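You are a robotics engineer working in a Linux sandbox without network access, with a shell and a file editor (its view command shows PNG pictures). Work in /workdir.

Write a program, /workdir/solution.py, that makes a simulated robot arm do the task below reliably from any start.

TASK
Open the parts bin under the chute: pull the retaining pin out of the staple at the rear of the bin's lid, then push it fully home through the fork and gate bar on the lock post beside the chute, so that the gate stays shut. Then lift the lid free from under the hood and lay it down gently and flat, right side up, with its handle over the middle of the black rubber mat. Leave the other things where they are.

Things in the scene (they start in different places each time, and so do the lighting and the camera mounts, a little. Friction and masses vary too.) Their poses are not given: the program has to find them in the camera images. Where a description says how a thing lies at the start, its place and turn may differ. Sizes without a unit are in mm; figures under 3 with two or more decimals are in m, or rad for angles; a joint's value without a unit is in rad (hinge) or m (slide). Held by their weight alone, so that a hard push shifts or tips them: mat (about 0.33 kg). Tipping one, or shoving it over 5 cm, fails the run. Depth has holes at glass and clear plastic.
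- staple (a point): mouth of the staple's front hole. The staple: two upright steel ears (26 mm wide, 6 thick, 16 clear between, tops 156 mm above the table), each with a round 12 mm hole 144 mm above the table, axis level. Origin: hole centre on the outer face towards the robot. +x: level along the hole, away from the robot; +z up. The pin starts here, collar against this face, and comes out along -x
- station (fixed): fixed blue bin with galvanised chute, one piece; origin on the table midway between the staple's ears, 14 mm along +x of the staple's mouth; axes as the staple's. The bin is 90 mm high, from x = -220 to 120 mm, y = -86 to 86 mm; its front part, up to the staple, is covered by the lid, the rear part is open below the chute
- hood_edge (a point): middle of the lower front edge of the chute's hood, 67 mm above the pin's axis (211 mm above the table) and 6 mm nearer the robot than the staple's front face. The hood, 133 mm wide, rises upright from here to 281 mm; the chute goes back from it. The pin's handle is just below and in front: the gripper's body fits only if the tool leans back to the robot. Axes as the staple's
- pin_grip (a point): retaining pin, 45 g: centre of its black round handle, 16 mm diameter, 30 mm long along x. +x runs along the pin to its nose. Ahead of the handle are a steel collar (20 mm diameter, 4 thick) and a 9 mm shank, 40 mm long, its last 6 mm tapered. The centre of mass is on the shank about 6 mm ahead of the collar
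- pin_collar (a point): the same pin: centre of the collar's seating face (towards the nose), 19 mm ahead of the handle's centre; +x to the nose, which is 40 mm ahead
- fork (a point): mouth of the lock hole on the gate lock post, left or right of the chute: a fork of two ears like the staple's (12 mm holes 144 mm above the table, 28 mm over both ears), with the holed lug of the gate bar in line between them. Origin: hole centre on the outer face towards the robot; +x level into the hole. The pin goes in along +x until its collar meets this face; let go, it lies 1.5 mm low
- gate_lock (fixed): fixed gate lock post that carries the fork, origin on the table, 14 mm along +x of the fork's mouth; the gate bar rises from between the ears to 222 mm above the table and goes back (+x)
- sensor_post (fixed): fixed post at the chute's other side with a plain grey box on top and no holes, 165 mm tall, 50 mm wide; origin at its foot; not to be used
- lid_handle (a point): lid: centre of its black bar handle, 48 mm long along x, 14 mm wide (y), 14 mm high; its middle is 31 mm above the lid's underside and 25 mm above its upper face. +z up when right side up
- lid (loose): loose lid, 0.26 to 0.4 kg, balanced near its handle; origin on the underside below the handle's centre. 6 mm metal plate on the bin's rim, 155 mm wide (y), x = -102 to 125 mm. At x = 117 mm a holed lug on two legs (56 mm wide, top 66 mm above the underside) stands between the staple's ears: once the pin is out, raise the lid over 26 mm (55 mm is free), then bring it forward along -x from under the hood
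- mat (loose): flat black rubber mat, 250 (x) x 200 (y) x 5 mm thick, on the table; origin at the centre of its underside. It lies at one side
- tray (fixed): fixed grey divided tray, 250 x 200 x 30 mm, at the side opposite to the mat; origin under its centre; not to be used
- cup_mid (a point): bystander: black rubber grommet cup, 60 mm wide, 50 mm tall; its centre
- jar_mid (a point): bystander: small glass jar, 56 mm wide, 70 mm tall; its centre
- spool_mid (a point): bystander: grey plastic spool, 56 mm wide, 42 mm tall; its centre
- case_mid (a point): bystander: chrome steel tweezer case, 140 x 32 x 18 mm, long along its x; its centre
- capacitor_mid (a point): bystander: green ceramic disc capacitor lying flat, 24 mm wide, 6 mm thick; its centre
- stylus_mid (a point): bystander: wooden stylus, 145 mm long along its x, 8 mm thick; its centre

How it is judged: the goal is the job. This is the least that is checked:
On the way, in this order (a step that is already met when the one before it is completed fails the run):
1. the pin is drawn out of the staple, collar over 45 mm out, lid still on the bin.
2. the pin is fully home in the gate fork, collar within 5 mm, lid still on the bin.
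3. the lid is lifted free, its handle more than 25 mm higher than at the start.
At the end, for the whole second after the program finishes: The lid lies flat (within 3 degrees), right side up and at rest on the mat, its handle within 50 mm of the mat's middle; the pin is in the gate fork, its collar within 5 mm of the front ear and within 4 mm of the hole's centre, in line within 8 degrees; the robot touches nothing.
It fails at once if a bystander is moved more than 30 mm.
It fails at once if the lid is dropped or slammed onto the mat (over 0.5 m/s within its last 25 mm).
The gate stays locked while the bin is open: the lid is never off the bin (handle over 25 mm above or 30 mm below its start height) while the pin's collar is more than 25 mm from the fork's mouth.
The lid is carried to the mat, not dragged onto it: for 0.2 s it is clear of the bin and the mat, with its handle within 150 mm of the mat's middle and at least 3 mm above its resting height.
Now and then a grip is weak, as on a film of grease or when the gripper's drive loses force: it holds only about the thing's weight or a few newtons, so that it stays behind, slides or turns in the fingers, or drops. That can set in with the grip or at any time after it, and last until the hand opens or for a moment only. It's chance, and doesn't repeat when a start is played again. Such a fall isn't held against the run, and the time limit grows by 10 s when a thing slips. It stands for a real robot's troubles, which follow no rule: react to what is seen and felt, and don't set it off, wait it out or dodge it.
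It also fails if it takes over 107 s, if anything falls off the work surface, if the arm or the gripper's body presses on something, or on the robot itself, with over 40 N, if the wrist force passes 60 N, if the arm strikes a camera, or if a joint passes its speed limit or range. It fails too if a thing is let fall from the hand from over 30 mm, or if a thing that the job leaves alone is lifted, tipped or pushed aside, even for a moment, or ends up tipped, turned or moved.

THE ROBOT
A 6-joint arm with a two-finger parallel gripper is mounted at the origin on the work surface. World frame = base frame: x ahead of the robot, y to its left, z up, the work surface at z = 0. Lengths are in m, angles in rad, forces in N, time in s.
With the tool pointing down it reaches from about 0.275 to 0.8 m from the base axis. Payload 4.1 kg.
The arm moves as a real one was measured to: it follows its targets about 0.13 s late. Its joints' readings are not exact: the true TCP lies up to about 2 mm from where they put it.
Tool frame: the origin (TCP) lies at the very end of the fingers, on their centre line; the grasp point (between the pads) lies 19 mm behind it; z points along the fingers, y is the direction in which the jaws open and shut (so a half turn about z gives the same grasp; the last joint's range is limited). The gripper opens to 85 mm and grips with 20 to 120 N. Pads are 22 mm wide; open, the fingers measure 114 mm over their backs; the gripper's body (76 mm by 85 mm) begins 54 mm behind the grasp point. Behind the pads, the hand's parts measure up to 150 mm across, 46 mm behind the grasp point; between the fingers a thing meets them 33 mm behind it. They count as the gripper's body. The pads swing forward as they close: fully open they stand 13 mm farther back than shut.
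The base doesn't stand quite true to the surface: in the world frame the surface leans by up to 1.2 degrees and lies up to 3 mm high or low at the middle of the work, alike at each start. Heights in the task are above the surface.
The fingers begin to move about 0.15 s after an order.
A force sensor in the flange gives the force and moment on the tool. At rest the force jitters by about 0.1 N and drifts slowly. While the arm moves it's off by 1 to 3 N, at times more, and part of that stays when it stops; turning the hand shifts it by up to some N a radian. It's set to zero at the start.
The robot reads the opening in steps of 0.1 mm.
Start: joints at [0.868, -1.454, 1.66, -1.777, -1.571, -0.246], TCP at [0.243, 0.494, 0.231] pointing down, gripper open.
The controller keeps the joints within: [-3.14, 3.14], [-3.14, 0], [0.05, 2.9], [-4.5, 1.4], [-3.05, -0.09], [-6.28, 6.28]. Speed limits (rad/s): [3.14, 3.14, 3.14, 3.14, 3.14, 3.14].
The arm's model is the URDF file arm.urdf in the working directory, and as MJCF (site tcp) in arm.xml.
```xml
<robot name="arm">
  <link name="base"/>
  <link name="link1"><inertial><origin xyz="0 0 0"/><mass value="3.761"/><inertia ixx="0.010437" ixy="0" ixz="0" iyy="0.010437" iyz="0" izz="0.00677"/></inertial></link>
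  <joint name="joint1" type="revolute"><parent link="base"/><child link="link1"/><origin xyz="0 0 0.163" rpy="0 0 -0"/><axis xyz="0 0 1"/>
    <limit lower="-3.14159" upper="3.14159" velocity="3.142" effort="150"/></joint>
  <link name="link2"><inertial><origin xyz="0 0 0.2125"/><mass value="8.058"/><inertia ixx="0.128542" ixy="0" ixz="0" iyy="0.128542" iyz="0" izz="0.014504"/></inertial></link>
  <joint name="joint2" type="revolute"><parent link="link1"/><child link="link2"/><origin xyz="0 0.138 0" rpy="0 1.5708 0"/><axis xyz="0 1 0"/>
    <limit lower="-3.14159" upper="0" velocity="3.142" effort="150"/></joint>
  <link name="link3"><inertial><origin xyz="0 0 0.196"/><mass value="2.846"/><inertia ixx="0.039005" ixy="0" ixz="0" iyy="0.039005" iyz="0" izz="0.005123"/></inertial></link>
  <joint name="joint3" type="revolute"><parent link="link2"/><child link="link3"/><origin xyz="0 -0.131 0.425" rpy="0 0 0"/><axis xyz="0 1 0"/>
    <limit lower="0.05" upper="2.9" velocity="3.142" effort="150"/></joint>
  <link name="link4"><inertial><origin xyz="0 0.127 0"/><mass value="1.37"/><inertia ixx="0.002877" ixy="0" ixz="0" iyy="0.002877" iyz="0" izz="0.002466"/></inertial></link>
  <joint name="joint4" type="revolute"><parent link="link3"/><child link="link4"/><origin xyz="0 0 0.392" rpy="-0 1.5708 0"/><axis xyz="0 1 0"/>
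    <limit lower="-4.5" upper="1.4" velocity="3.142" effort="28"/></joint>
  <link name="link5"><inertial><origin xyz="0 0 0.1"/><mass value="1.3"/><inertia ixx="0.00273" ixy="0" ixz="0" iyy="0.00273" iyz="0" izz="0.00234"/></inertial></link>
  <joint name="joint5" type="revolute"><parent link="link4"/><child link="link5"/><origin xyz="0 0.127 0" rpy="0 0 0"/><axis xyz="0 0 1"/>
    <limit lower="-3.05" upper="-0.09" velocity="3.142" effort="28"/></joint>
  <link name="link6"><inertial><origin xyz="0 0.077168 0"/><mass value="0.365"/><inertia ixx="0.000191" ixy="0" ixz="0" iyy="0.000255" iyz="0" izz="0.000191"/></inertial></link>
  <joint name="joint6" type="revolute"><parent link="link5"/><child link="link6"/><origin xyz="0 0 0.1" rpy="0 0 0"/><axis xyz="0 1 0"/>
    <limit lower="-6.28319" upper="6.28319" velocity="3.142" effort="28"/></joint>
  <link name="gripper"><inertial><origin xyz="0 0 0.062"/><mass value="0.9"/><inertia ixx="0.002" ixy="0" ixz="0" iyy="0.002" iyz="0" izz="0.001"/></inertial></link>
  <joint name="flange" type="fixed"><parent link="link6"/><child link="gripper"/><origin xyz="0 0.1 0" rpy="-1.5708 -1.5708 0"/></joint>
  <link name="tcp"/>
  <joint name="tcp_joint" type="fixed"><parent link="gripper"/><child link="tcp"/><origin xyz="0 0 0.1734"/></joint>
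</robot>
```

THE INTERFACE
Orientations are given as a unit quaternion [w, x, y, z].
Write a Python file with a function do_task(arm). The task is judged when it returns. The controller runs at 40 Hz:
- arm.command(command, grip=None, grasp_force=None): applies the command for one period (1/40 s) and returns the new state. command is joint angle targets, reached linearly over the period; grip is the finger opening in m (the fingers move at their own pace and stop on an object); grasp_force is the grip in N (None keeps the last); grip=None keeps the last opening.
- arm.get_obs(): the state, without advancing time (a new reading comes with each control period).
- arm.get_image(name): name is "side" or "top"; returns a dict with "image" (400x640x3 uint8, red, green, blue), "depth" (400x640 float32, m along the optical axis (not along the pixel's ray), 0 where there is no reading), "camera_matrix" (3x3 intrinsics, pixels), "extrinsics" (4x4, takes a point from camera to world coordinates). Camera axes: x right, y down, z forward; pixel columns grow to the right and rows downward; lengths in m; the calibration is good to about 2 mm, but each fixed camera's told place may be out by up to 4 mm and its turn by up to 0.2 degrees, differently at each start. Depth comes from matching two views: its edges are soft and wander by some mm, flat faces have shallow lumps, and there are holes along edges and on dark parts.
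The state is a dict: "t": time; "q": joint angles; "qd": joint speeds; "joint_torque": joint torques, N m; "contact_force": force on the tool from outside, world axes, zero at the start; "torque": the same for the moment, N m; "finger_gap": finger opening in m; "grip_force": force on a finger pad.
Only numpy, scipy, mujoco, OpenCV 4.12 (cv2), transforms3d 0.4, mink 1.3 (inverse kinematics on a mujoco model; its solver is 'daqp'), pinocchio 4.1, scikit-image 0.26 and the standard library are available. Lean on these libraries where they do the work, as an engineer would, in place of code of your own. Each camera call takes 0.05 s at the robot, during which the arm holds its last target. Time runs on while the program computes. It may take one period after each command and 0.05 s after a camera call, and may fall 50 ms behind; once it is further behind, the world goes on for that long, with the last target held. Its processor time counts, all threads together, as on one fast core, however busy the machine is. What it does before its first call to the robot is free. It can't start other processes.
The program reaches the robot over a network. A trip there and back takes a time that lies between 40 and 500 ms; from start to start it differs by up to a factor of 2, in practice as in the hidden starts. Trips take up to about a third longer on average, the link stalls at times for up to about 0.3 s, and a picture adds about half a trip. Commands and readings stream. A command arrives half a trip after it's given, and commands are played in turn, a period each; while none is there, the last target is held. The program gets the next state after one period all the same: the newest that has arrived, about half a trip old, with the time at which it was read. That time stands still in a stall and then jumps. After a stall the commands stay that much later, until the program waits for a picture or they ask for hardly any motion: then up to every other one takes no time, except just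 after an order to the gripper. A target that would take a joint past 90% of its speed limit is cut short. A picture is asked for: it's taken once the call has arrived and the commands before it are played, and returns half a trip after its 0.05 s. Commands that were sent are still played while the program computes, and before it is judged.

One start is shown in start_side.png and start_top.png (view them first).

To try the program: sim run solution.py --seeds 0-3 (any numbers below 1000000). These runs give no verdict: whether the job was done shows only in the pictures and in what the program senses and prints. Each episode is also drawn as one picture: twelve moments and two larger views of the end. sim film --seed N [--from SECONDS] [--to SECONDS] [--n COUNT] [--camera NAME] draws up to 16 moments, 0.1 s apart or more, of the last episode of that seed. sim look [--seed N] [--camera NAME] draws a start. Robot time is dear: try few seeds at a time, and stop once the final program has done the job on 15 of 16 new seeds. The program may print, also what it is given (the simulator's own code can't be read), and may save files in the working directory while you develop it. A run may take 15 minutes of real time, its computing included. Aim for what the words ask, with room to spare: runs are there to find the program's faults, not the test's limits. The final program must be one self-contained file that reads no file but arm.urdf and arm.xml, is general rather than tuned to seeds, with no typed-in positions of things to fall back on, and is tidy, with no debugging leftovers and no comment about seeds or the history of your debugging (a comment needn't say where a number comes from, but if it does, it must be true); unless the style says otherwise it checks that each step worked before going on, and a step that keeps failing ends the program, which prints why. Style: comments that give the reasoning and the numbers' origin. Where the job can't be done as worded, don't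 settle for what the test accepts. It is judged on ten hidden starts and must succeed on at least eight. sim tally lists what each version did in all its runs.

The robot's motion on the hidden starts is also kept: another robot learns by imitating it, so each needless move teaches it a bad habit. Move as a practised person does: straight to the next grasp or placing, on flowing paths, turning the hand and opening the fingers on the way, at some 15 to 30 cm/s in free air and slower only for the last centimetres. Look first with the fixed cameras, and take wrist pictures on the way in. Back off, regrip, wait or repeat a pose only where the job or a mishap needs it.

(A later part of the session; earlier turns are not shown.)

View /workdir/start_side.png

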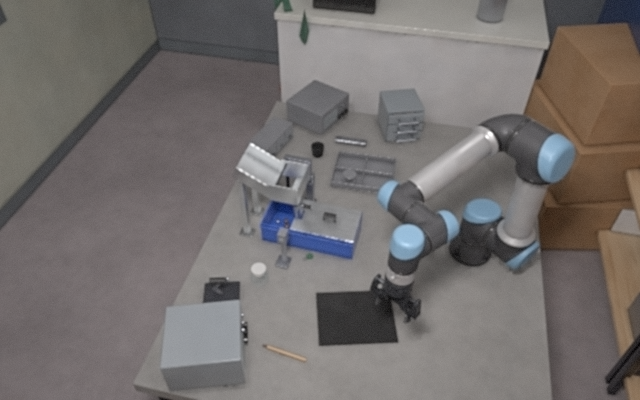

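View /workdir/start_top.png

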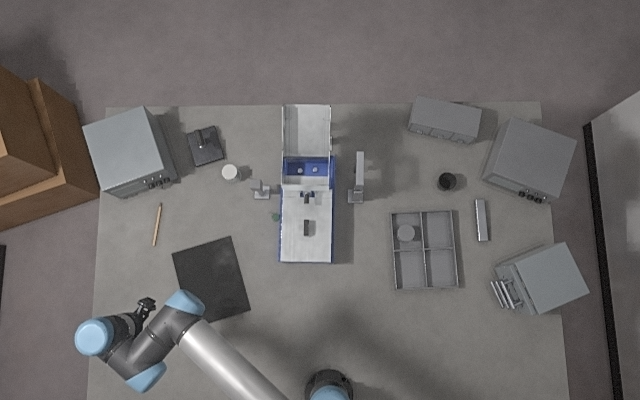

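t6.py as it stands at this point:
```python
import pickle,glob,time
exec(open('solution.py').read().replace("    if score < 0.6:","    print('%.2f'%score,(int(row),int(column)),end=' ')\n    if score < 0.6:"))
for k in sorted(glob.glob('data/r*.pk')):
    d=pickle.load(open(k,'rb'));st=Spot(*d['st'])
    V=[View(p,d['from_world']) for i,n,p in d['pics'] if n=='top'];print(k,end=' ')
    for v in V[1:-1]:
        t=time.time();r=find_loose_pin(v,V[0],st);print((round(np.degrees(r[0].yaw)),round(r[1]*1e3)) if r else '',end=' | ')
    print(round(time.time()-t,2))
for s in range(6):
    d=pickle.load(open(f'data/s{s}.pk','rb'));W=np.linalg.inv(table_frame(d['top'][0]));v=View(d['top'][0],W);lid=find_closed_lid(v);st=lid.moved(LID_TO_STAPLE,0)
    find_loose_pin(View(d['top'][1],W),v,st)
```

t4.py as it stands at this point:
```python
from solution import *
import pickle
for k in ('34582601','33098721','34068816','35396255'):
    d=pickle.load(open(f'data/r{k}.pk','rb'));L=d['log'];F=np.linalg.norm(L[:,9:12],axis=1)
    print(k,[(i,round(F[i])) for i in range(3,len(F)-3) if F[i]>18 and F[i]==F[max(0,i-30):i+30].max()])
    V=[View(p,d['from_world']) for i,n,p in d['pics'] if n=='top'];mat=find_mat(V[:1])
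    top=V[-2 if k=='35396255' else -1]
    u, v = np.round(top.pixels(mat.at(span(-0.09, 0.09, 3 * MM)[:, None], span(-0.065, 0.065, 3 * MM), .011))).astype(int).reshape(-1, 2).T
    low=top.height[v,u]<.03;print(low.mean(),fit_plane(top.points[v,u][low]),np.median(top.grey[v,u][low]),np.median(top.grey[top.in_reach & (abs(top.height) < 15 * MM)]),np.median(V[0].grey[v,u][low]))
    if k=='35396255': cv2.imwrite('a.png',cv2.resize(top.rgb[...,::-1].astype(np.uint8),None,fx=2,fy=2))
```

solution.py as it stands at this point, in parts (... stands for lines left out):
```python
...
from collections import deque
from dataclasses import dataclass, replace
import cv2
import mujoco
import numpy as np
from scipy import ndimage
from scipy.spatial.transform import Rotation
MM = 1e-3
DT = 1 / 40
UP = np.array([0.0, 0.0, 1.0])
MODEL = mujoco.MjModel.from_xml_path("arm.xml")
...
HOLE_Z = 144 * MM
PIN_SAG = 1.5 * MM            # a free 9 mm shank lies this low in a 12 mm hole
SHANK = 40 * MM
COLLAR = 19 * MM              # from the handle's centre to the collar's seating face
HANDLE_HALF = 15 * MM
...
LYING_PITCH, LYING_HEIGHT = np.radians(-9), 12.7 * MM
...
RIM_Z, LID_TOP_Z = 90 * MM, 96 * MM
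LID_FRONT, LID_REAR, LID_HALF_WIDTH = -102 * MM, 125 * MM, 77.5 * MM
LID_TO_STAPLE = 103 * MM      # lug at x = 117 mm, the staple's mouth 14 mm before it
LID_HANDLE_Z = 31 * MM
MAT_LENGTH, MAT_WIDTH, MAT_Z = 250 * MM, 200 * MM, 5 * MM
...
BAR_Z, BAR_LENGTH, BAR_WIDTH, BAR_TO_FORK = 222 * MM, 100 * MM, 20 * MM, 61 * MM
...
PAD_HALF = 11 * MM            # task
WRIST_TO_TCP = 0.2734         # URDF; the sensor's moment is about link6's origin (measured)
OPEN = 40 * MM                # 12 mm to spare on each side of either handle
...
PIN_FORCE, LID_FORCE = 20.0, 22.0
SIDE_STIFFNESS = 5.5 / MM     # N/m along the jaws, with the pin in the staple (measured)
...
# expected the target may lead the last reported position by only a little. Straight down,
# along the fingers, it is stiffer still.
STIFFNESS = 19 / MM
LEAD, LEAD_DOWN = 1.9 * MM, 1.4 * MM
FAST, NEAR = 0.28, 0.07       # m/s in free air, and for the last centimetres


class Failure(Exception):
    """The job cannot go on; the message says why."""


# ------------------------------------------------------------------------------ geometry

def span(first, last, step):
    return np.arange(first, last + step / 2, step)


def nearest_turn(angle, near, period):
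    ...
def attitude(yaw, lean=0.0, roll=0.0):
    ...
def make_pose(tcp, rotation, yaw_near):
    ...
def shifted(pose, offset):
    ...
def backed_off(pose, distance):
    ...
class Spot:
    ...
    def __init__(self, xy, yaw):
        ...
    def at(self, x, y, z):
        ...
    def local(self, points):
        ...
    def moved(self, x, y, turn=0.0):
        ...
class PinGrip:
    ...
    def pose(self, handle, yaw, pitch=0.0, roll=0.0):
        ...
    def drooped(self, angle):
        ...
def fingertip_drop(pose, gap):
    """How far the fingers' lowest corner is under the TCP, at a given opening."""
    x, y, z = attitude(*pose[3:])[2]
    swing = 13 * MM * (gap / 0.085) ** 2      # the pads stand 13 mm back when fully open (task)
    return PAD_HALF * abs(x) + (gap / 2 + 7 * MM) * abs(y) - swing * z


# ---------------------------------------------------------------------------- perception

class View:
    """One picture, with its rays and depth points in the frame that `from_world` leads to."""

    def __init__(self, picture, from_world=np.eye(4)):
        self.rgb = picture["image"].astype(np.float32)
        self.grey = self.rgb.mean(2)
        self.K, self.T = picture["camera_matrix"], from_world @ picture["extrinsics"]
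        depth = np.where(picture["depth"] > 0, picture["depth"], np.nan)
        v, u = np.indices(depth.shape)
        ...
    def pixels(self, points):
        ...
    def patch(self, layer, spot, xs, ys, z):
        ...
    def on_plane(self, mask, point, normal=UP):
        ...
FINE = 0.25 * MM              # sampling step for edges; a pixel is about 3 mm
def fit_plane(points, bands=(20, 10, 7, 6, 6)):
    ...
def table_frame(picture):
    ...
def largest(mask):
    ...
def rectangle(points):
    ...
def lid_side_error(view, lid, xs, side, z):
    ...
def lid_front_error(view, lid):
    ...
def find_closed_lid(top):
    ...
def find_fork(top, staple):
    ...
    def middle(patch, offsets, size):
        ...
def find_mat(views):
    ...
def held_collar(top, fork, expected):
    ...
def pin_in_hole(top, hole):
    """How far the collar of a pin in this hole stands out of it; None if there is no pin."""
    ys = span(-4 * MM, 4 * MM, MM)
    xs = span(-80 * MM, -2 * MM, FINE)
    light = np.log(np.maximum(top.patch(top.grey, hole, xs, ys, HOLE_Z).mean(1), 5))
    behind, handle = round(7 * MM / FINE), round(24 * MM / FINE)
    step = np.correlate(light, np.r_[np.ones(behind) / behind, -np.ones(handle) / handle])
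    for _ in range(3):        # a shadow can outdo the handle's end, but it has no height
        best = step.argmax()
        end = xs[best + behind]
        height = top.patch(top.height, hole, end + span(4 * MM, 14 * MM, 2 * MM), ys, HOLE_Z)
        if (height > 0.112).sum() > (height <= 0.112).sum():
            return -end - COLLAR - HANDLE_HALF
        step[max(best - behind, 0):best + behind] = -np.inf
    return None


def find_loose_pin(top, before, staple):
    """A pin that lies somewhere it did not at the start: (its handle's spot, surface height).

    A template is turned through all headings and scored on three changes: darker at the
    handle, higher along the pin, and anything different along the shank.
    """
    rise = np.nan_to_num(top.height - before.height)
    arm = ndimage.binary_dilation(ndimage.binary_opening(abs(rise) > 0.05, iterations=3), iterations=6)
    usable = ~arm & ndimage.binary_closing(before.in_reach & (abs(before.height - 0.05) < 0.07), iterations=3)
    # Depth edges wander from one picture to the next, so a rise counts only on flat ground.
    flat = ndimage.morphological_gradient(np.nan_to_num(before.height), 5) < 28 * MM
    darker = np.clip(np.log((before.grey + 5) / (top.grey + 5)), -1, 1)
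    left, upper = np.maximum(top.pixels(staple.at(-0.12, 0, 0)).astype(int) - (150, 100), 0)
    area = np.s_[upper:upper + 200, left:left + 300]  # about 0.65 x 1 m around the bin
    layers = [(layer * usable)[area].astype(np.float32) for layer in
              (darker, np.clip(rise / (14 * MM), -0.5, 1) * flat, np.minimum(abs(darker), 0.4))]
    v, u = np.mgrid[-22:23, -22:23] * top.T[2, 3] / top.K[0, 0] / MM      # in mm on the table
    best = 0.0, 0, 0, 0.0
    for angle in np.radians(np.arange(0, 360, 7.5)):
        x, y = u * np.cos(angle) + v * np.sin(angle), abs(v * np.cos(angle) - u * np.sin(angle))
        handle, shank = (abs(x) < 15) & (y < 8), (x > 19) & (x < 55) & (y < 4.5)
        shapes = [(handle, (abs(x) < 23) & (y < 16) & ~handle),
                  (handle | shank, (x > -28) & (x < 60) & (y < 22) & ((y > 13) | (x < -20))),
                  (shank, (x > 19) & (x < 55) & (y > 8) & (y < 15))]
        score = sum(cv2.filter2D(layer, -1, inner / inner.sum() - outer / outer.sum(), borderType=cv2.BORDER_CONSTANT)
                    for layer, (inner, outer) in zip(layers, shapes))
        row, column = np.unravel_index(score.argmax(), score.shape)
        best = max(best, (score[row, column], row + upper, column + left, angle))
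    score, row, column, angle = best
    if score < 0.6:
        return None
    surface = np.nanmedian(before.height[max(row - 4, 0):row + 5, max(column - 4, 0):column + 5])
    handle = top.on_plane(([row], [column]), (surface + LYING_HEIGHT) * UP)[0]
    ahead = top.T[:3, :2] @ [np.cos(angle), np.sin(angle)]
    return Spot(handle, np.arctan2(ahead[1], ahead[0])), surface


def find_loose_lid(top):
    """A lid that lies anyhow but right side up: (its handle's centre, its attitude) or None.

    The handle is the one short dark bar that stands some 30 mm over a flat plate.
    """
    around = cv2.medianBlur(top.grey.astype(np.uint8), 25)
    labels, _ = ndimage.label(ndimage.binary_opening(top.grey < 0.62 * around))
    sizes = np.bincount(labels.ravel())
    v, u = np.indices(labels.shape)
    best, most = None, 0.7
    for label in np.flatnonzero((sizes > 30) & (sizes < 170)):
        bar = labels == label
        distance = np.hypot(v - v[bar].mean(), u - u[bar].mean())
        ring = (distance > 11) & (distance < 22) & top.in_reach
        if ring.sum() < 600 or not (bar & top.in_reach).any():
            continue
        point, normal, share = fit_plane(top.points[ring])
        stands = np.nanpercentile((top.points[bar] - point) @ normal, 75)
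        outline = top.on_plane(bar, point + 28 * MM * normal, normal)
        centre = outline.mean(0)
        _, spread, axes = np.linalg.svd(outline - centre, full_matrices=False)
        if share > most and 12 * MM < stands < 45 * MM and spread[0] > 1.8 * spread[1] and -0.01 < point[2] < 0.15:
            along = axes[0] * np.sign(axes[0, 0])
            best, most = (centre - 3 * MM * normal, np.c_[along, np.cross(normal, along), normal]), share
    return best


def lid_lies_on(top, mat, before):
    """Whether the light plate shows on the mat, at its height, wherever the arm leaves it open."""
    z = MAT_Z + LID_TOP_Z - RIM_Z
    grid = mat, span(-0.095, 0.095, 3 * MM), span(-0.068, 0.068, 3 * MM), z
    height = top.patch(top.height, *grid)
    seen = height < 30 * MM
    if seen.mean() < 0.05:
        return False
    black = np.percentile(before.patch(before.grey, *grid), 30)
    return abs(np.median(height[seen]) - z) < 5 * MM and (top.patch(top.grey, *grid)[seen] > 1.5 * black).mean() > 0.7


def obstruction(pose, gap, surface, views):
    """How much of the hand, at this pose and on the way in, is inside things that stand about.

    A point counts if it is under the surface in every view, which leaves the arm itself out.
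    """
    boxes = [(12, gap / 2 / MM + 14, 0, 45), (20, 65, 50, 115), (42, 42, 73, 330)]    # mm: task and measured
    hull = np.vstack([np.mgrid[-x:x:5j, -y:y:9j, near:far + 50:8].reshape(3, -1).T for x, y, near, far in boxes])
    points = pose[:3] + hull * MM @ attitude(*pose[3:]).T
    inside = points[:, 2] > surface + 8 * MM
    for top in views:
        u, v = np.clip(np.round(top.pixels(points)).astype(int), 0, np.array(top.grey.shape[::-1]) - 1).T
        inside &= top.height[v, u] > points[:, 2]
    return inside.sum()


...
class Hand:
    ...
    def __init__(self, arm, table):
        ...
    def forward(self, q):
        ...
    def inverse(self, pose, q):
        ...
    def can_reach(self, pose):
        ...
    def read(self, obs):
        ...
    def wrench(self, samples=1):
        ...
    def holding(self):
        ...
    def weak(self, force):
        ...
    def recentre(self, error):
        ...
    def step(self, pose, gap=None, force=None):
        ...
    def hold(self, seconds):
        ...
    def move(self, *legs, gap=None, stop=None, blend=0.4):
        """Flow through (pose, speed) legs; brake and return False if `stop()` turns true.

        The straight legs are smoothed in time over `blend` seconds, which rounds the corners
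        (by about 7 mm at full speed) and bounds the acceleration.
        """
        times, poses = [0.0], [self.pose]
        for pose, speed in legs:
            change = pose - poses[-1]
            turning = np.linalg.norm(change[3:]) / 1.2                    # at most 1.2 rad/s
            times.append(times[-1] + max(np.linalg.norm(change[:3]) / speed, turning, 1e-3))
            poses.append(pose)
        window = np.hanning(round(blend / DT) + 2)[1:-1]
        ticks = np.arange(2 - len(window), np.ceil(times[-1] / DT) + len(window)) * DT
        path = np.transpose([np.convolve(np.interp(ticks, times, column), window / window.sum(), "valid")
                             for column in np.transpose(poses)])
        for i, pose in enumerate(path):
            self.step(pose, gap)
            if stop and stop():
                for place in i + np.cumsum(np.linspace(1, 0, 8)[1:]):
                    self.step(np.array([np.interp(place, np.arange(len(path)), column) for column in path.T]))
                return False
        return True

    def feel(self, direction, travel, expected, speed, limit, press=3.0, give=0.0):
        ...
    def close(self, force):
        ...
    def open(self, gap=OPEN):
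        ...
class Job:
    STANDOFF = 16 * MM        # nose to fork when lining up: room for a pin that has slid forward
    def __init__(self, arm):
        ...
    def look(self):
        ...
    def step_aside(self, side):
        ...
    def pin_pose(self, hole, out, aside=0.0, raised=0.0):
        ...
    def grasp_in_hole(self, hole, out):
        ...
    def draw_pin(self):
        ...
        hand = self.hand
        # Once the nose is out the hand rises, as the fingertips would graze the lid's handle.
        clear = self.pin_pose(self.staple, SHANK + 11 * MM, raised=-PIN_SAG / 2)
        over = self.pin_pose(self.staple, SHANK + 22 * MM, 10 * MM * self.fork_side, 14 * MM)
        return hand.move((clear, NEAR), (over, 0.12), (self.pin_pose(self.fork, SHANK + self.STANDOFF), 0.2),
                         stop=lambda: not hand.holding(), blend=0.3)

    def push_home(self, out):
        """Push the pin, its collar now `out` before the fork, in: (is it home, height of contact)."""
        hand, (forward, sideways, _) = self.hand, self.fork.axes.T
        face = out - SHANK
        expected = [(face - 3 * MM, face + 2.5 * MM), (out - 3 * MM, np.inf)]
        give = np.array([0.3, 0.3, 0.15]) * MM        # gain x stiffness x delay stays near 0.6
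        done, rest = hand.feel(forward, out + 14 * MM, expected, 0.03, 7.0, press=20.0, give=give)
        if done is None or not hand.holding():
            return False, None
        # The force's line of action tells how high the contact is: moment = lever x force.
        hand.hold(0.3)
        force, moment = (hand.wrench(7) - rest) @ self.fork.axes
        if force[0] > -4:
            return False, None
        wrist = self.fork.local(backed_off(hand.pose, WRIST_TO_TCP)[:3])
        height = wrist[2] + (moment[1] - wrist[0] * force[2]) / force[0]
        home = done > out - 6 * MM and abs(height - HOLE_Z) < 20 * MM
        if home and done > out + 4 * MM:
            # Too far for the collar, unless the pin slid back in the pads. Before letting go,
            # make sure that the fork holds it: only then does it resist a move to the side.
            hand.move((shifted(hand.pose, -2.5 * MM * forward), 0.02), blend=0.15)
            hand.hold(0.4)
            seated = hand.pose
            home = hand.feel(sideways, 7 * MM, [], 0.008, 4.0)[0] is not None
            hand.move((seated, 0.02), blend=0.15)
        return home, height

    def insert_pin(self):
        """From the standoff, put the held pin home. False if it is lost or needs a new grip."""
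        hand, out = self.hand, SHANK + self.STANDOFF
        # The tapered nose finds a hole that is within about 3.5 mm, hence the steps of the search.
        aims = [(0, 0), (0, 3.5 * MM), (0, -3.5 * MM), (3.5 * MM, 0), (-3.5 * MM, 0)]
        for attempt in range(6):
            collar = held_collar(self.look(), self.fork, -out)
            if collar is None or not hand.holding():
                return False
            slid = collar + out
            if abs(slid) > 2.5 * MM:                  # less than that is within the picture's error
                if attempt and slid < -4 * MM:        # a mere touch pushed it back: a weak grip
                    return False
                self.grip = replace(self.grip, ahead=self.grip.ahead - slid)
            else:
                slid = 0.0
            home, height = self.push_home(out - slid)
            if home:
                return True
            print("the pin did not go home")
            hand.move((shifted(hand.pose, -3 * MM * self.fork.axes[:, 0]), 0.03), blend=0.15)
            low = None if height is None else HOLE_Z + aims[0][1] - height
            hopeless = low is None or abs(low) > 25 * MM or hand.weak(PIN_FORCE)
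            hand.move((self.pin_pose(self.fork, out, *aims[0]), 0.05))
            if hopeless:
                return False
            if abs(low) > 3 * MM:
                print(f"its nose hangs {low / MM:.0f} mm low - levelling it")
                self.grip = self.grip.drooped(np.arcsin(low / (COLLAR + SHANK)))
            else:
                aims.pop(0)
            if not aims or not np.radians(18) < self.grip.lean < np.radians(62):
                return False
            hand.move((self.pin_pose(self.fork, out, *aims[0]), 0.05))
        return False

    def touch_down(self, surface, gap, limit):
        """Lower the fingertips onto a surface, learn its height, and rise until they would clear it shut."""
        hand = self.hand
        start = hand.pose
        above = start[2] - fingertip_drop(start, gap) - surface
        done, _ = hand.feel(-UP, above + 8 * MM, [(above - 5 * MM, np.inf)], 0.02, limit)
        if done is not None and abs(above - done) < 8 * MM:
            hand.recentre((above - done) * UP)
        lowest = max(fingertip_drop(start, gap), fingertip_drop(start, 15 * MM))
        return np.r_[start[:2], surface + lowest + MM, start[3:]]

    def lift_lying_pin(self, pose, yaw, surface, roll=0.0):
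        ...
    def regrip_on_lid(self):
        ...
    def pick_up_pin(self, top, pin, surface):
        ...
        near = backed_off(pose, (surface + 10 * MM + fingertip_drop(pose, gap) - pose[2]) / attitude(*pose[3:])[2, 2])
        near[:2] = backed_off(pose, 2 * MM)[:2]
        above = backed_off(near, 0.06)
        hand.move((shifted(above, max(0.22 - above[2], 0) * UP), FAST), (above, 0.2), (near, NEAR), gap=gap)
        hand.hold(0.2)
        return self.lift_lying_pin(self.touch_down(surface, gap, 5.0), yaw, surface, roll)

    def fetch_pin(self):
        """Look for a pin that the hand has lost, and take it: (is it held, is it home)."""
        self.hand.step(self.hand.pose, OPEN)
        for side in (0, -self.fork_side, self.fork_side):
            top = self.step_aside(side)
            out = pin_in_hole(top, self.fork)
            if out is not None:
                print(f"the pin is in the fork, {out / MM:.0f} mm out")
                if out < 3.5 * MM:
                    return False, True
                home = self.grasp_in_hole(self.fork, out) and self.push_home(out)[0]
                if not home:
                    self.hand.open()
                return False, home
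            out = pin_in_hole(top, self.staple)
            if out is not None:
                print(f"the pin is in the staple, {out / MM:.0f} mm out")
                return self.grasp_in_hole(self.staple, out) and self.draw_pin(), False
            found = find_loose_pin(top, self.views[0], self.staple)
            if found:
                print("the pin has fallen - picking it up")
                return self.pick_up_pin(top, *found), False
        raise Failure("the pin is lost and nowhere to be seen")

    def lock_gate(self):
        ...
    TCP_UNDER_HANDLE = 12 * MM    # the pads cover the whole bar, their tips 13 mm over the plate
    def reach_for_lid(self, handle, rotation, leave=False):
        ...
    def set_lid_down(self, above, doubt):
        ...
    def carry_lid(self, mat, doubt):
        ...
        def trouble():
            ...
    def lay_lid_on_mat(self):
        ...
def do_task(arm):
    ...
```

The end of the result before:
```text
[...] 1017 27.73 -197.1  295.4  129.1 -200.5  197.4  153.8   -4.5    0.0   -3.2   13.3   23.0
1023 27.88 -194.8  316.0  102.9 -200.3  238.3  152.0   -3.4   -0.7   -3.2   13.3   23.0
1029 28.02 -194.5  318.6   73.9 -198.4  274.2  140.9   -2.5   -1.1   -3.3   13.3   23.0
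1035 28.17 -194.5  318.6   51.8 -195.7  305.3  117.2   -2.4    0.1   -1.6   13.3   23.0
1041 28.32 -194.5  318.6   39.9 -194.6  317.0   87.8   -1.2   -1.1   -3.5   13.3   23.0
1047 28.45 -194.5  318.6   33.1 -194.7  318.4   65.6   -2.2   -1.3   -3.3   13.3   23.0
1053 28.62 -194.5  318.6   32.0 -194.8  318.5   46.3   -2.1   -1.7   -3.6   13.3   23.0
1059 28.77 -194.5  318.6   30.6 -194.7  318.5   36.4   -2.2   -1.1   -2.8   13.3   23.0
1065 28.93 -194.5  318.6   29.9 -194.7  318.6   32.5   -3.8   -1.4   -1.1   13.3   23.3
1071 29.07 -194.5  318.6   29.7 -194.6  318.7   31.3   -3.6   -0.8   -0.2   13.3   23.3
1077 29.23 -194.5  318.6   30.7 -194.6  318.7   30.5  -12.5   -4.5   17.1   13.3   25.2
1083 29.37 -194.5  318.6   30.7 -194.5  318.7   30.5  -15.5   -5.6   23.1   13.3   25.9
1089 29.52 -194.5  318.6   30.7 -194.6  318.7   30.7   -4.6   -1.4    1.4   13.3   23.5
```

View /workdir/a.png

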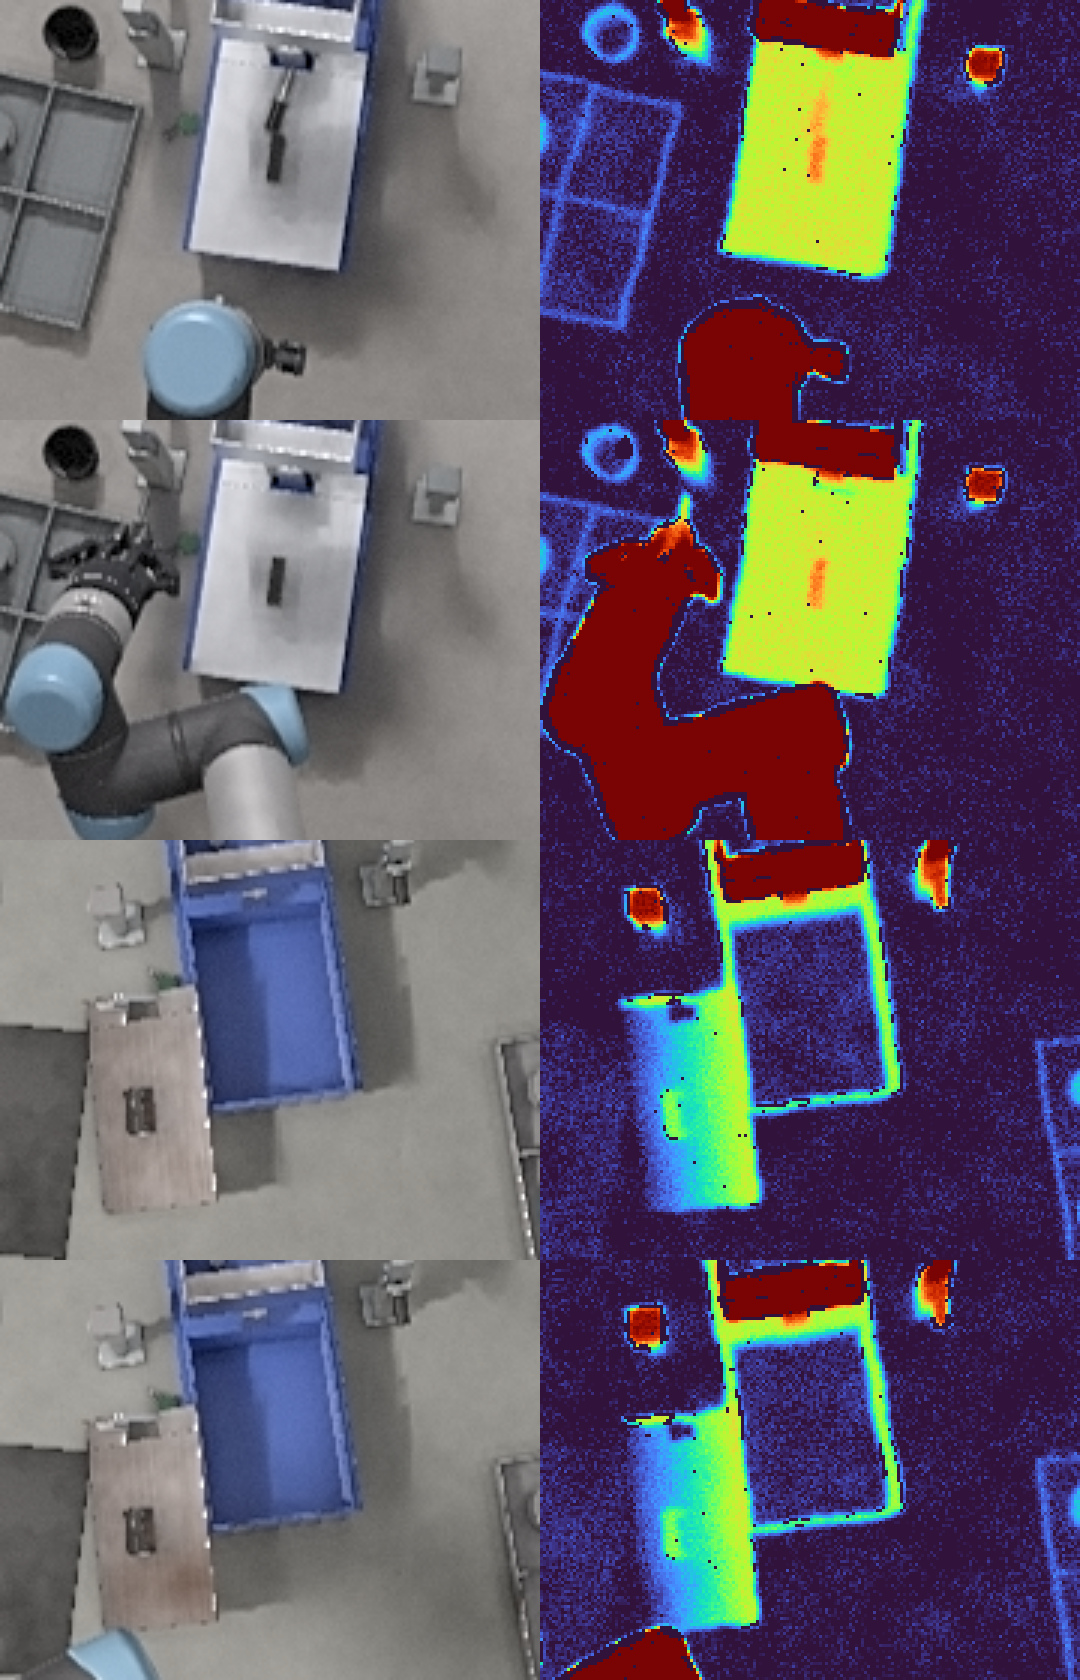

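```bash
cd /workdir; cat > t8.py <<'E'
from solution import *
import pickle,glob
o=[];o2=[]
for k in sorted(glob.glob('data/r*.pk')):
  d=pickle.load(open(k,'rb'));st=Spot(*d['st']);L=d['log']
  V=[(i,View(p,d['from_world'])) for i,n,p in d['pics'] if n=='top'];fk=find_fork(V[0][1],st)
  c=[v for i,v in V[1:] if abs(fk.local(L[i-1,1:4])[1])<.01 and L[i-1,4+1]>.3];e=[v for i,v in V[1:] if abs(st.local(L[i-1,1:4])-[-.103,0,.109]).max()<.01]
  for v,oo,x in ((c[-1],o,-.06),(e[0],o2,-.034)):
    p=v.patch(v.rgb,fk,np.arange(0.01,-.09,-.00025),np.arange(.018,-.018,-.00025),HOLE_Z)[...,::-1]*1.4
    r=int((.01-x)/.00025);p[r,:25]=(0,0,255);p[40,:25]=(0,255,0);oo.append(np.clip(p,0,255).astype(np.uint8))
  print(k,held_collar(c[-1],fk,-.056),pin_in_hole(e[0],fk))
cv2.imwrite('a.png',np.vstack([np.hstack(o),np.hstack(o2)]))
E
python3 t8.py
```

View /workdir/a.png

```text
data/r32814577.pk -0.05574999999999998 0.001249999999999963
data/r33098721.pk -0.05724999999999998 -0.001000000000000039
data/r33167037.pk -0.05574999999999998 0.0017499999999999634
data/r33907997.pk -0.060499999999999984 0.001249999999999963
data/r33982692.pk -0.05849999999999998 0.0014999999999999632
data/r34068816.pk -0.05449999999999998 0.0007499999999999625
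data/r34582601.pk -0.05449999999999998 0.0004999999999999623
data/r35396255.pk -0.05499999999999998 0.0017499999999999634
data/r36189443.pk -0.05749999999999998 -0.0002500000000000384
data/r36668752.pk -0.05624999999999998 -0.0005000000000000386
data/r36788690.pk -0.05524999999999998 -0.0002500000000000384
```

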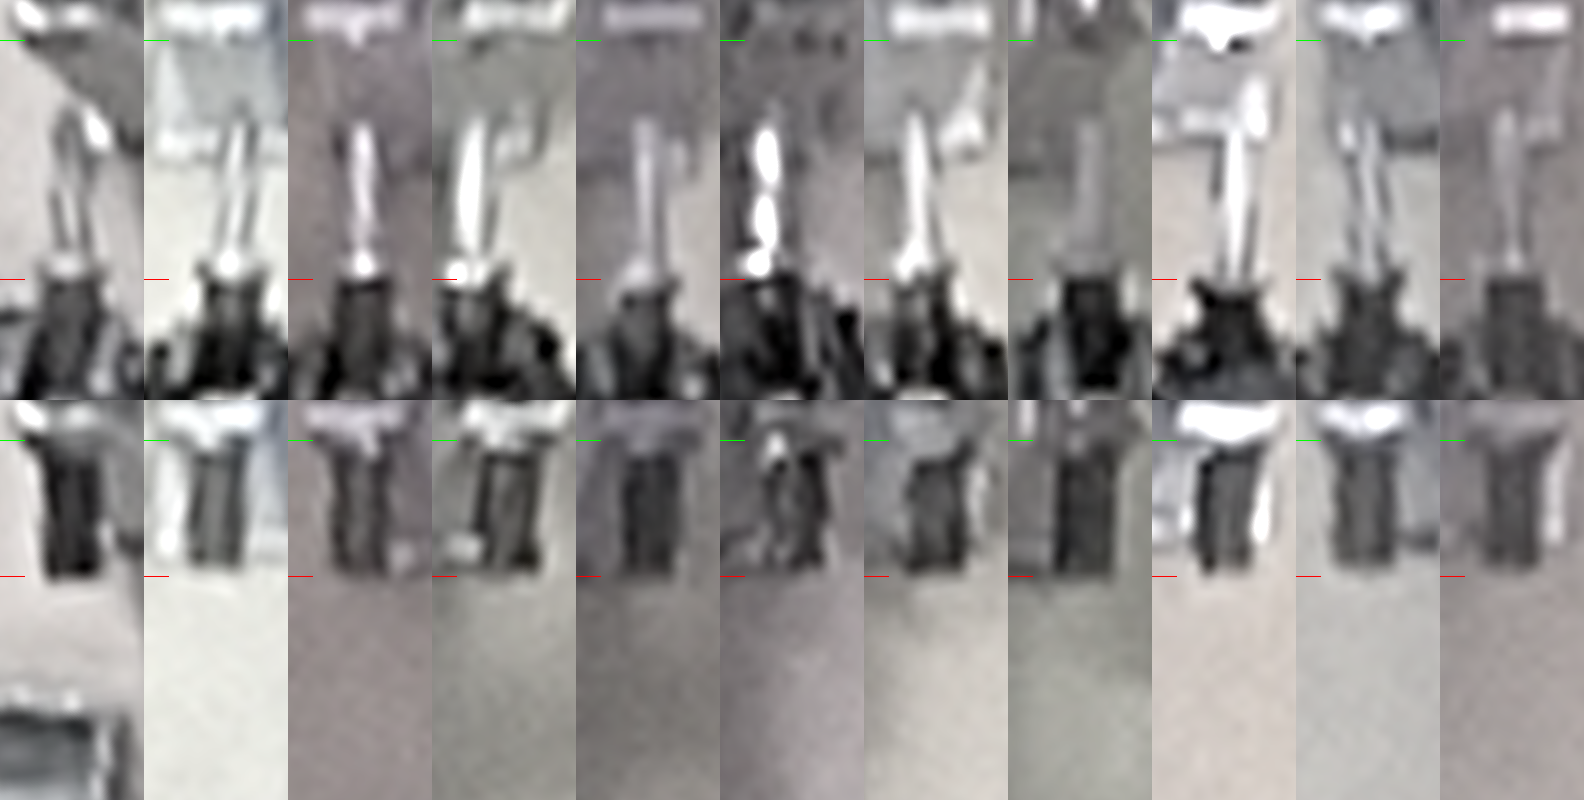

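```bash
cd /workdir; cat > e3.py <<'E'
exec(open('ed.py').read())
rep("xs = span(-80 * MM, -2 * MM, FINE)","xs = span(-72 * MM, -2 * MM, FINE)                # over 30 mm out, a pin has fallen")
rep("        if (height > 0.112).sum() > (height <= 0.112).sum():","        if (height > 0.12).sum() > (height <= 0.12).sum():            # lying on the lid it is under 118 mm")
rep("if score < 0.6:","if score < 0.65:          # a pin scores about 1, noise under 0.4 (measured)")
between("def find_loose_lid","def lid_lies_on",'''def plate_heading(top, centre, normal):
    """Fit the lid's two long edges about a rough centre: (score, centre, attitude)."""
    xs, ys = span(-0.085, 0.085, 5 * MM), span(-0.095, 0.095, MM)
    grid = np.stack(np.broadcast_arrays(xs[:, None], ys[None, :], 0), -1)
    tilt = Rotation.align_vectors([normal], [UP])[0].as_matrix()
    width, best = round(2 * LID_HALF_WIDTH / MM), (0.0, None, None)
    for yaw in np.radians(np.arange(-90, 90, 1.5)):
        axes = tilt @ attitude(yaw)
        patch = cv2.remap(top.rgb, top.pixels(centre + grid @ axes.T), None, cv2.INTER_LINEAR)
        slope = cv2.Sobel(np.log(patch + 10), -1, 1, 0, ksize=5)
        edge = np.sqrt(np.linalg.norm(slope, axis=-1)).mean(0)
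        pairs = edge[:-width] * edge[width:]
        if pairs.max() > best[0]:
            best = pairs.max(), centre + (ys[pairs.argmax()] + LID_HALF_WIDTH) * axes[:, 1], axes
    return best


def find_loose_lid(top):
    """A lid that lies anyhow but right side up: (its handle's centre, its attitude) or None.

    The handle is a small dark patch that stands some 30 mm over a flat plate. On a tilted lid
    its legs and shadow spoil its shape, so the heading is taken from the plate's edges.
    """
    around = cv2.medianBlur(top.grey.astype(np.uint8), 31)
    dark = ndimage.binary_opening(ndimage.binary_closing(top.grey < 0.65 * around))
    labels, _ = ndimage.label(dark)
    sizes = np.bincount(labels.ravel())
    v, u = np.indices(labels.shape)
    best, most = None, 0.0
    for label in np.flatnonzero((sizes > 30) & (sizes < 260)):
        bar = labels == label
        distance = np.hypot(v - v[bar].mean(), u - u[bar].mean())
        ring = (distance > 11) & (distance < 20) & top.in_reach
        if ring.sum() < 500 or not (bar & top.in_reach).any():
            continue
        point, normal, share = fit_plane(top.points[ring])
        stands = np.nanpercentile((top.points[bar] - point) @ normal, 80)
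        if share > 0.7 and 12 * MM < stands < 40 * MM and -0.01 < point[2] < 0.15:
            centre = top.on_plane(bar, point + 26 * MM * normal, normal).mean(0) - 26 * MM * normal
            score, centre, axes = plate_heading(top, centre, normal)
            if score > most:
                best, most = (centre + (LID_HANDLE_Z - LID_TOP_Z + RIM_Z) * normal, axes), score
    return best


''')
between("def obstruction","# ---------------------------------------------------------------------------"+"-----",'''def standing_heights(views, surface):
    """Per pixel, the height of what stands in all the views, which leaves out the arm and the pin."""
    height = np.fmin.reduce([np.nan_to_num(cv2.medianBlur(np.nan_to_num(top.height, nan=1), 3)) for top in views])
    # Depth smooths thin things: the tray's 30 mm walls read about half their height (measured).
    over = height - surface
    return ndimage.maximum_filter(np.where(over > 7 * MM, height + np.minimum(over, 15 * MM), -1), 3)


def obstruction(pose, gap, top, heights):
    """How many points of the hand's outline, at this pose, are under those heights."""
    inner = gap / 2 / MM
    # Fingers, knuckles and body in mm (task and measured): half depth, from and to in y and z.
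    boxes = [(11, inner, inner + 7, 0, 35), (11, -inner - 7, -inner, 0, 35), (16, -inner - 20, inner + 20, 40, 55),
             (19, -64, 64, 58, 115), (40, -43, 43, 73, 330)]
    hull = np.vstack([np.mgrid[-x:x:5j, y0:y1:2j + (y1 - y0) // 8 * 1j, z0:z1:7j].reshape(3, -1).T
                      for x, y0, y1, z0, z1 in boxes])
    points = pose[:3] + hull * MM @ attitude(*pose[3:]).T
    u, v = np.clip(np.round(top.pixels(points)).astype(int), 0, np.array(heights.shape[::-1]) - 1).T
    return (heights[v, u] > points[:, 2]).sum()


''')
rep("np.fmin.reduce([np.nan_to_num(cv2.medianBlur(np.nan_to_num(top.height, nan=1), 3)) for top in views])","np.fmin.reduce([top.height for top in views])\n    height = cv2.medianBlur(np.nan_to_num(height), 3)")
between("        for i, pose in enumerate(path):","    def feel(",'''        def at(place):
            return np.array([np.interp(place, np.arange(len(path)), column) for column in path.T])

        place = 0.0
        while place < len(path) - 1:
            # Close to the base the wrist must turn fast; there the pace gives way to the joints.
            turn = abs(self.inverse(at(place + 1), self.q) - self.q).max()
            pace = JOINT_SPEED * DT / max(turn, JOINT_SPEED * DT)
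            place += pace
            self.step(at(place), gap)
            if stop and stop():
                for later in place + pace * np.cumsum(np.linspace(1, 0, 8)[1:]):
                    self.step(at(later))
                return False
        return True

''')
rep("ticks = np.arange(2 - len(window),","ticks = np.arange(1 - len(window),")
rep("\n\n\nclass Failure","\nJOINT_SPEED = 1.9             # rad/s, 60% of the limit\n\n\nclass Failure")
rep("def push_home(self, out):","def push_home(self, out, doubt):")
rep('''"""Push the pin, its collar now `out` before the fork, in: (is it home, height of contact)."""''','''"""Push in the pin, whose collar is `out` before the fork, give or take `doubt`.

        Returns whether it is home, and the height at which it met something (None if unknown).
        """''')
rep("expected = [(face - 3 * MM, face + 2.5 * MM), (out - 3 * MM, np.inf)]","expected = [(face - doubt, face + 2.5 * MM), (out - doubt, np.inf)]")
rep("self.push_home(out - slid)","self.push_home(out - slid, 5 * MM if slid or attempt else 3 * MM)")
rep("self.push_home(out)[0]","self.push_home(out, 4 * MM)[0]")
rep("            collar = held_collar(","            hand.hold(0.1)    # the arm runs 0.13 s behind its targets (task)\n            collar = held_collar(")
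between("    def touch_down(","    def fetch_pin(",'''    def lift_lying_pin(self, yaw, surface, gap, doubt, roll=0.0):
        """Feel down to the surface astride a lying pin, grip it, and bring it before the fork.

        The pin is only 13 mm high at its axis, too low to trust the cameras' idea of the surface.
        """
        hand = self.hand
        start = hand.pose
        above = start[2] - fingertip_drop(start, gap) - surface
        done, _ = hand.feel(-UP, above + 9 * MM, [(above - doubt, np.inf)], 0.02, 5.0)
        if done is None or above - done > 8 * MM:     # on the pin itself, or on something else
            return False
        hand.recentre((above - done) * UP)
        lowest = max(fingertip_drop(start, gap), fingertip_drop(start, 15 * MM))
        pose = np.r_[hand.pose[:2], surface + lowest + MM, start[3:]]
        hand.move((pose, 0.03), blend=0.15)
        hand.close(PIN_FORCE)
        if not hand.holding() or hand.gap > 17.5 * MM:
            hand.open(gap)
            return False
        pin = attitude(yaw, LYING_PITCH, roll)
        fingers = pin.T @ attitude(*pose[3:])[:, 2]
        self.grip = PinGrip(above=(pose[2] - surface - LYING_HEIGHT) / pin[2, 2],
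                            lean=np.arctan2(-fingers[0], fingers[2]))
        high = np.r_[pose[:2], 0.18, pose[3:]]
        before = self.pin_pose(self.fork, SHANK + 0.07, raised=0.04)
        return hand.move((high, 0.15), (before, 0.2), (self.pin_pose(self.fork, SHANK + self.STANDOFF), 0.12),
                         stop=lambda: not hand.holding())

    def regrip_on_lid(self):
        """Lay the pin on the lid, which turns it back in the pads however it hangs, and grip anew."""
        print("the pin has moved in the fingers - setting it on the lid for a new grip")
        hand, lean, gap = self.hand, PinGrip.lean + LYING_PITCH, 26 * MM      # no room to roll away
        # Beside the lid's handle, sweeping backwards so that a hanging nose trails and cannot dig in.
        y, yaw = 42 * MM * self.fork_side, self.lid.yaw
        high = np.r_[self.lid.at(-0.015, y, LID_TOP_Z + 0.08), yaw, np.radians(52), 0]
        low = np.r_[self.lid.at(-0.072, y, LID_TOP_Z + 0.02), yaw, lean, 0]
        rise = shifted(hand.pose, self.fork.axes @ [-0.03, 0, 0.045])
        if not hand.move((rise, 0.15), (high, 0.15), (low, 0.05), stop=lambda: not hand.holding()):
            return False
        hand.hold(0.3)
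        above = low[2] - fingertip_drop(low, hand.gap) - LID_TOP_Z
        hand.feel(-UP, above + 8 * MM, [(above - 9 * MM, np.inf)], 0.02, 10.0)
        hand.open(gap)
        hand.move((shifted(hand.pose, MM * UP), 0.03), blend=0.15)
        hand.hold(0.3)
        return self.lift_lying_pin(yaw, LID_TOP_Z, gap, 0.02)

    def pick_up_pin(self, top, pin, surface):
        """Take a fallen pin by its handle, leaning the hand as its surroundings allow."""
        hand, gap = self.hand, 34 * MM
        surface = min((0.0, MAT_Z, LID_TOP_Z), key=lambda known: abs(known - surface))
        heights = standing_heights([self.views[0], top], surface)
        yaw = nearest_turn(pin.yaw, self.staple.yaw, 2 * np.pi)
        handle = pin.at(0, 0, surface + LYING_HEIGHT)
        choices = []
        for roll in np.radians([0, 12, -12, 24, -24]):        # the pin is round, so any roll will do
            for lean in np.radians([36, 22, 48]):
                # As low as the fingertips go over a flat surface, their tips at the handle's middle.
                pose = PinGrip(above=-5 * MM, lean=lean).pose(handle, yaw, LYING_PITCH, roll)
                pose[2] = surface + fingertip_drop(pose, gap)
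                choices.append((obstruction(pose, gap, top, heights), len(choices), pose, roll))
        choice = next((choice for choice in sorted(choices) if hand.can_reach(choice[2])), None)
        if choice is None or choice[0] > 40:
            raise Failure("the pin has fallen where the hand cannot get at it")
        count, _, pose, roll = choice
        doubt = 30 * MM if count else 5 * MM          # in a tight spot, creep from the height of its walls
        near = shifted(pose, (doubt + 4 * MM) * UP)
        hand.move((np.r_[pose[:2], 0.2, pose[3:]], FAST), (shifted(near, 0.02 * UP), 0.2), (near, NEAR), gap=gap)
        hand.hold(0.2)
        return self.lift_lying_pin(yaw, surface, gap, doubt, roll)

''')
open('solution.py','w').write(s)
E
python3 e3.py; cat > t9.py <<'E'
from solution import *
import pickle,time
np.set_printoptions(precision=1,suppress=True,linewidth=200)
for k,ii in (('32814577',(0,1,2)),('33907997',(0,3,4)),('36668752',(0,4,)),('34582601',(3,)),('35396255',(5,))):
  d=pickle.load(open(f'data/r{k}.pk','rb'));st=Spot(*d['st'])
  V=[View(p,d['from_world']) for i,n,p in d['pics'] if n=='top']
  for i in ii:
    t=time.time();r=find_loose_lid(V[i]);print(k,i,round(np.degrees(st.yaw),1),r and (st.local(r[0])*1e3,np.degrees(make_pose(*r,0)[3:])),round(time.time()-t,2),pin_in_hole(V[i],st))
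for k,i in (('32814577',1),('33167037',1),('36788690',2),('33982692',2),('36189443',1)):
  d=pickle.load(open(f'data/r{k}.pk','rb'));st=Spot(*d['st'])
  V=[View(p,d['from_world']) for i,n,p in d['pics'] if n=='top'];top=V[i]
  pin,s=find_loose_pin(top,V[0],st);s=min((0.0, MAT_Z, LID_TOP_Z), key=lambda known: abs(known - s));H=standing_heights([V[0],top],s);o=[]
  for roll in np.radians([0, 12, -12, 24, -24]):
    for lean in np.radians([36, 22, 48]):
      pose = PinGrip(above=-5 * MM, lean=lean).pose(pin.at(0,0,s+LYING_HEIGHT), pin.yaw, LYING_PITCH, roll);pose[2]=s+fingertip_drop(pose,.034);o.append(int(obstruction(pose,.034,top,H)))
  print(k,st.local(pin.origin)*1e3,round(np.degrees(pin.yaw-st.yaw)),s,o)
E
python3 t9.py
```

```text
32814577 0 -6.1 (array([-103.2,   -0.5,  120.7]), array([-6. ,  0.3, -0.1])) 0.23 -0.0002500000000000245
32814577 1 -6.1 (array([-84.1,  -0.6, 120.5]), array([-6. ,  0.1, -0. ])) 0.23 None
32814577 2 -6.1 (array([-106.3,   -1.1,  120.5]), array([-6. ,  1.1,  0.1])) 0.25 None
33907997 0 6.3 (array([-103.7,   -1.1,  121.1]), array([ 6. , -0.4,  1.1])) 0.11 0.0004999999999999762
33907997 3 6.3 (array([-195.3,  153.2,   73.1]), array([  5.1,   1.8, -36.5])) 0.13 None
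33907997 4 6.3 (array([-195.5,  152.9,   73. ]), array([  5.2,   2. , -36.6])) 0.12 None
36668752 0 -8.3 (array([-102.2,    0.3,  120.8]), array([-9. ,  0.8, -0.2])) 0.16 -0.0005000000000000247
36668752 4 -8.3 (array([-201.7, -186.2,   30.7]), array([-16.5,  -0.6,   1.1])) 0.22 None
34582601 3 -11.2 (array([-143.5,   -0.4,  119.7]), array([-12. ,   0.2,  -1.2])) 0.12 None
35396255 5 2.0 (array([-134.1,  379.1,   35.9]), array([-15. ,   1.5,   0.5])) 0.23 None
32814577 [-59.4   5.9   0. ] -8 0.096 [39, 17, 67, 34, 12, 63, 18, 7, 37, 30, 10, 55, 5, 3, 14]
33167037 [-42.6  61.8   0. ] -50 0.096 [0, 0, 0, 0, 0, 0, 0, 0, 0, 0, 0, 0, 0, 4, 0]
36788690 [  -1.8 -202.1    0. ] 86 0.0 [0, 0, 0, 0, 0, 0, 0, 0, 0, 0, 0, 0, 0, 0, 0]
33982692 [-142.3 -149.7    0. ] 154 0.0 [0, 1, 0, 5, 13, 11, 0, 0, 0, 29, 71, 39, 0, 0, 0]
36189443 [-57.4   0.9   0. ] 3 0.096 [23, 7, 48, 8, 0, 23, 9, 2, 26, 1, 0, 10, 3, 0, 14]
```

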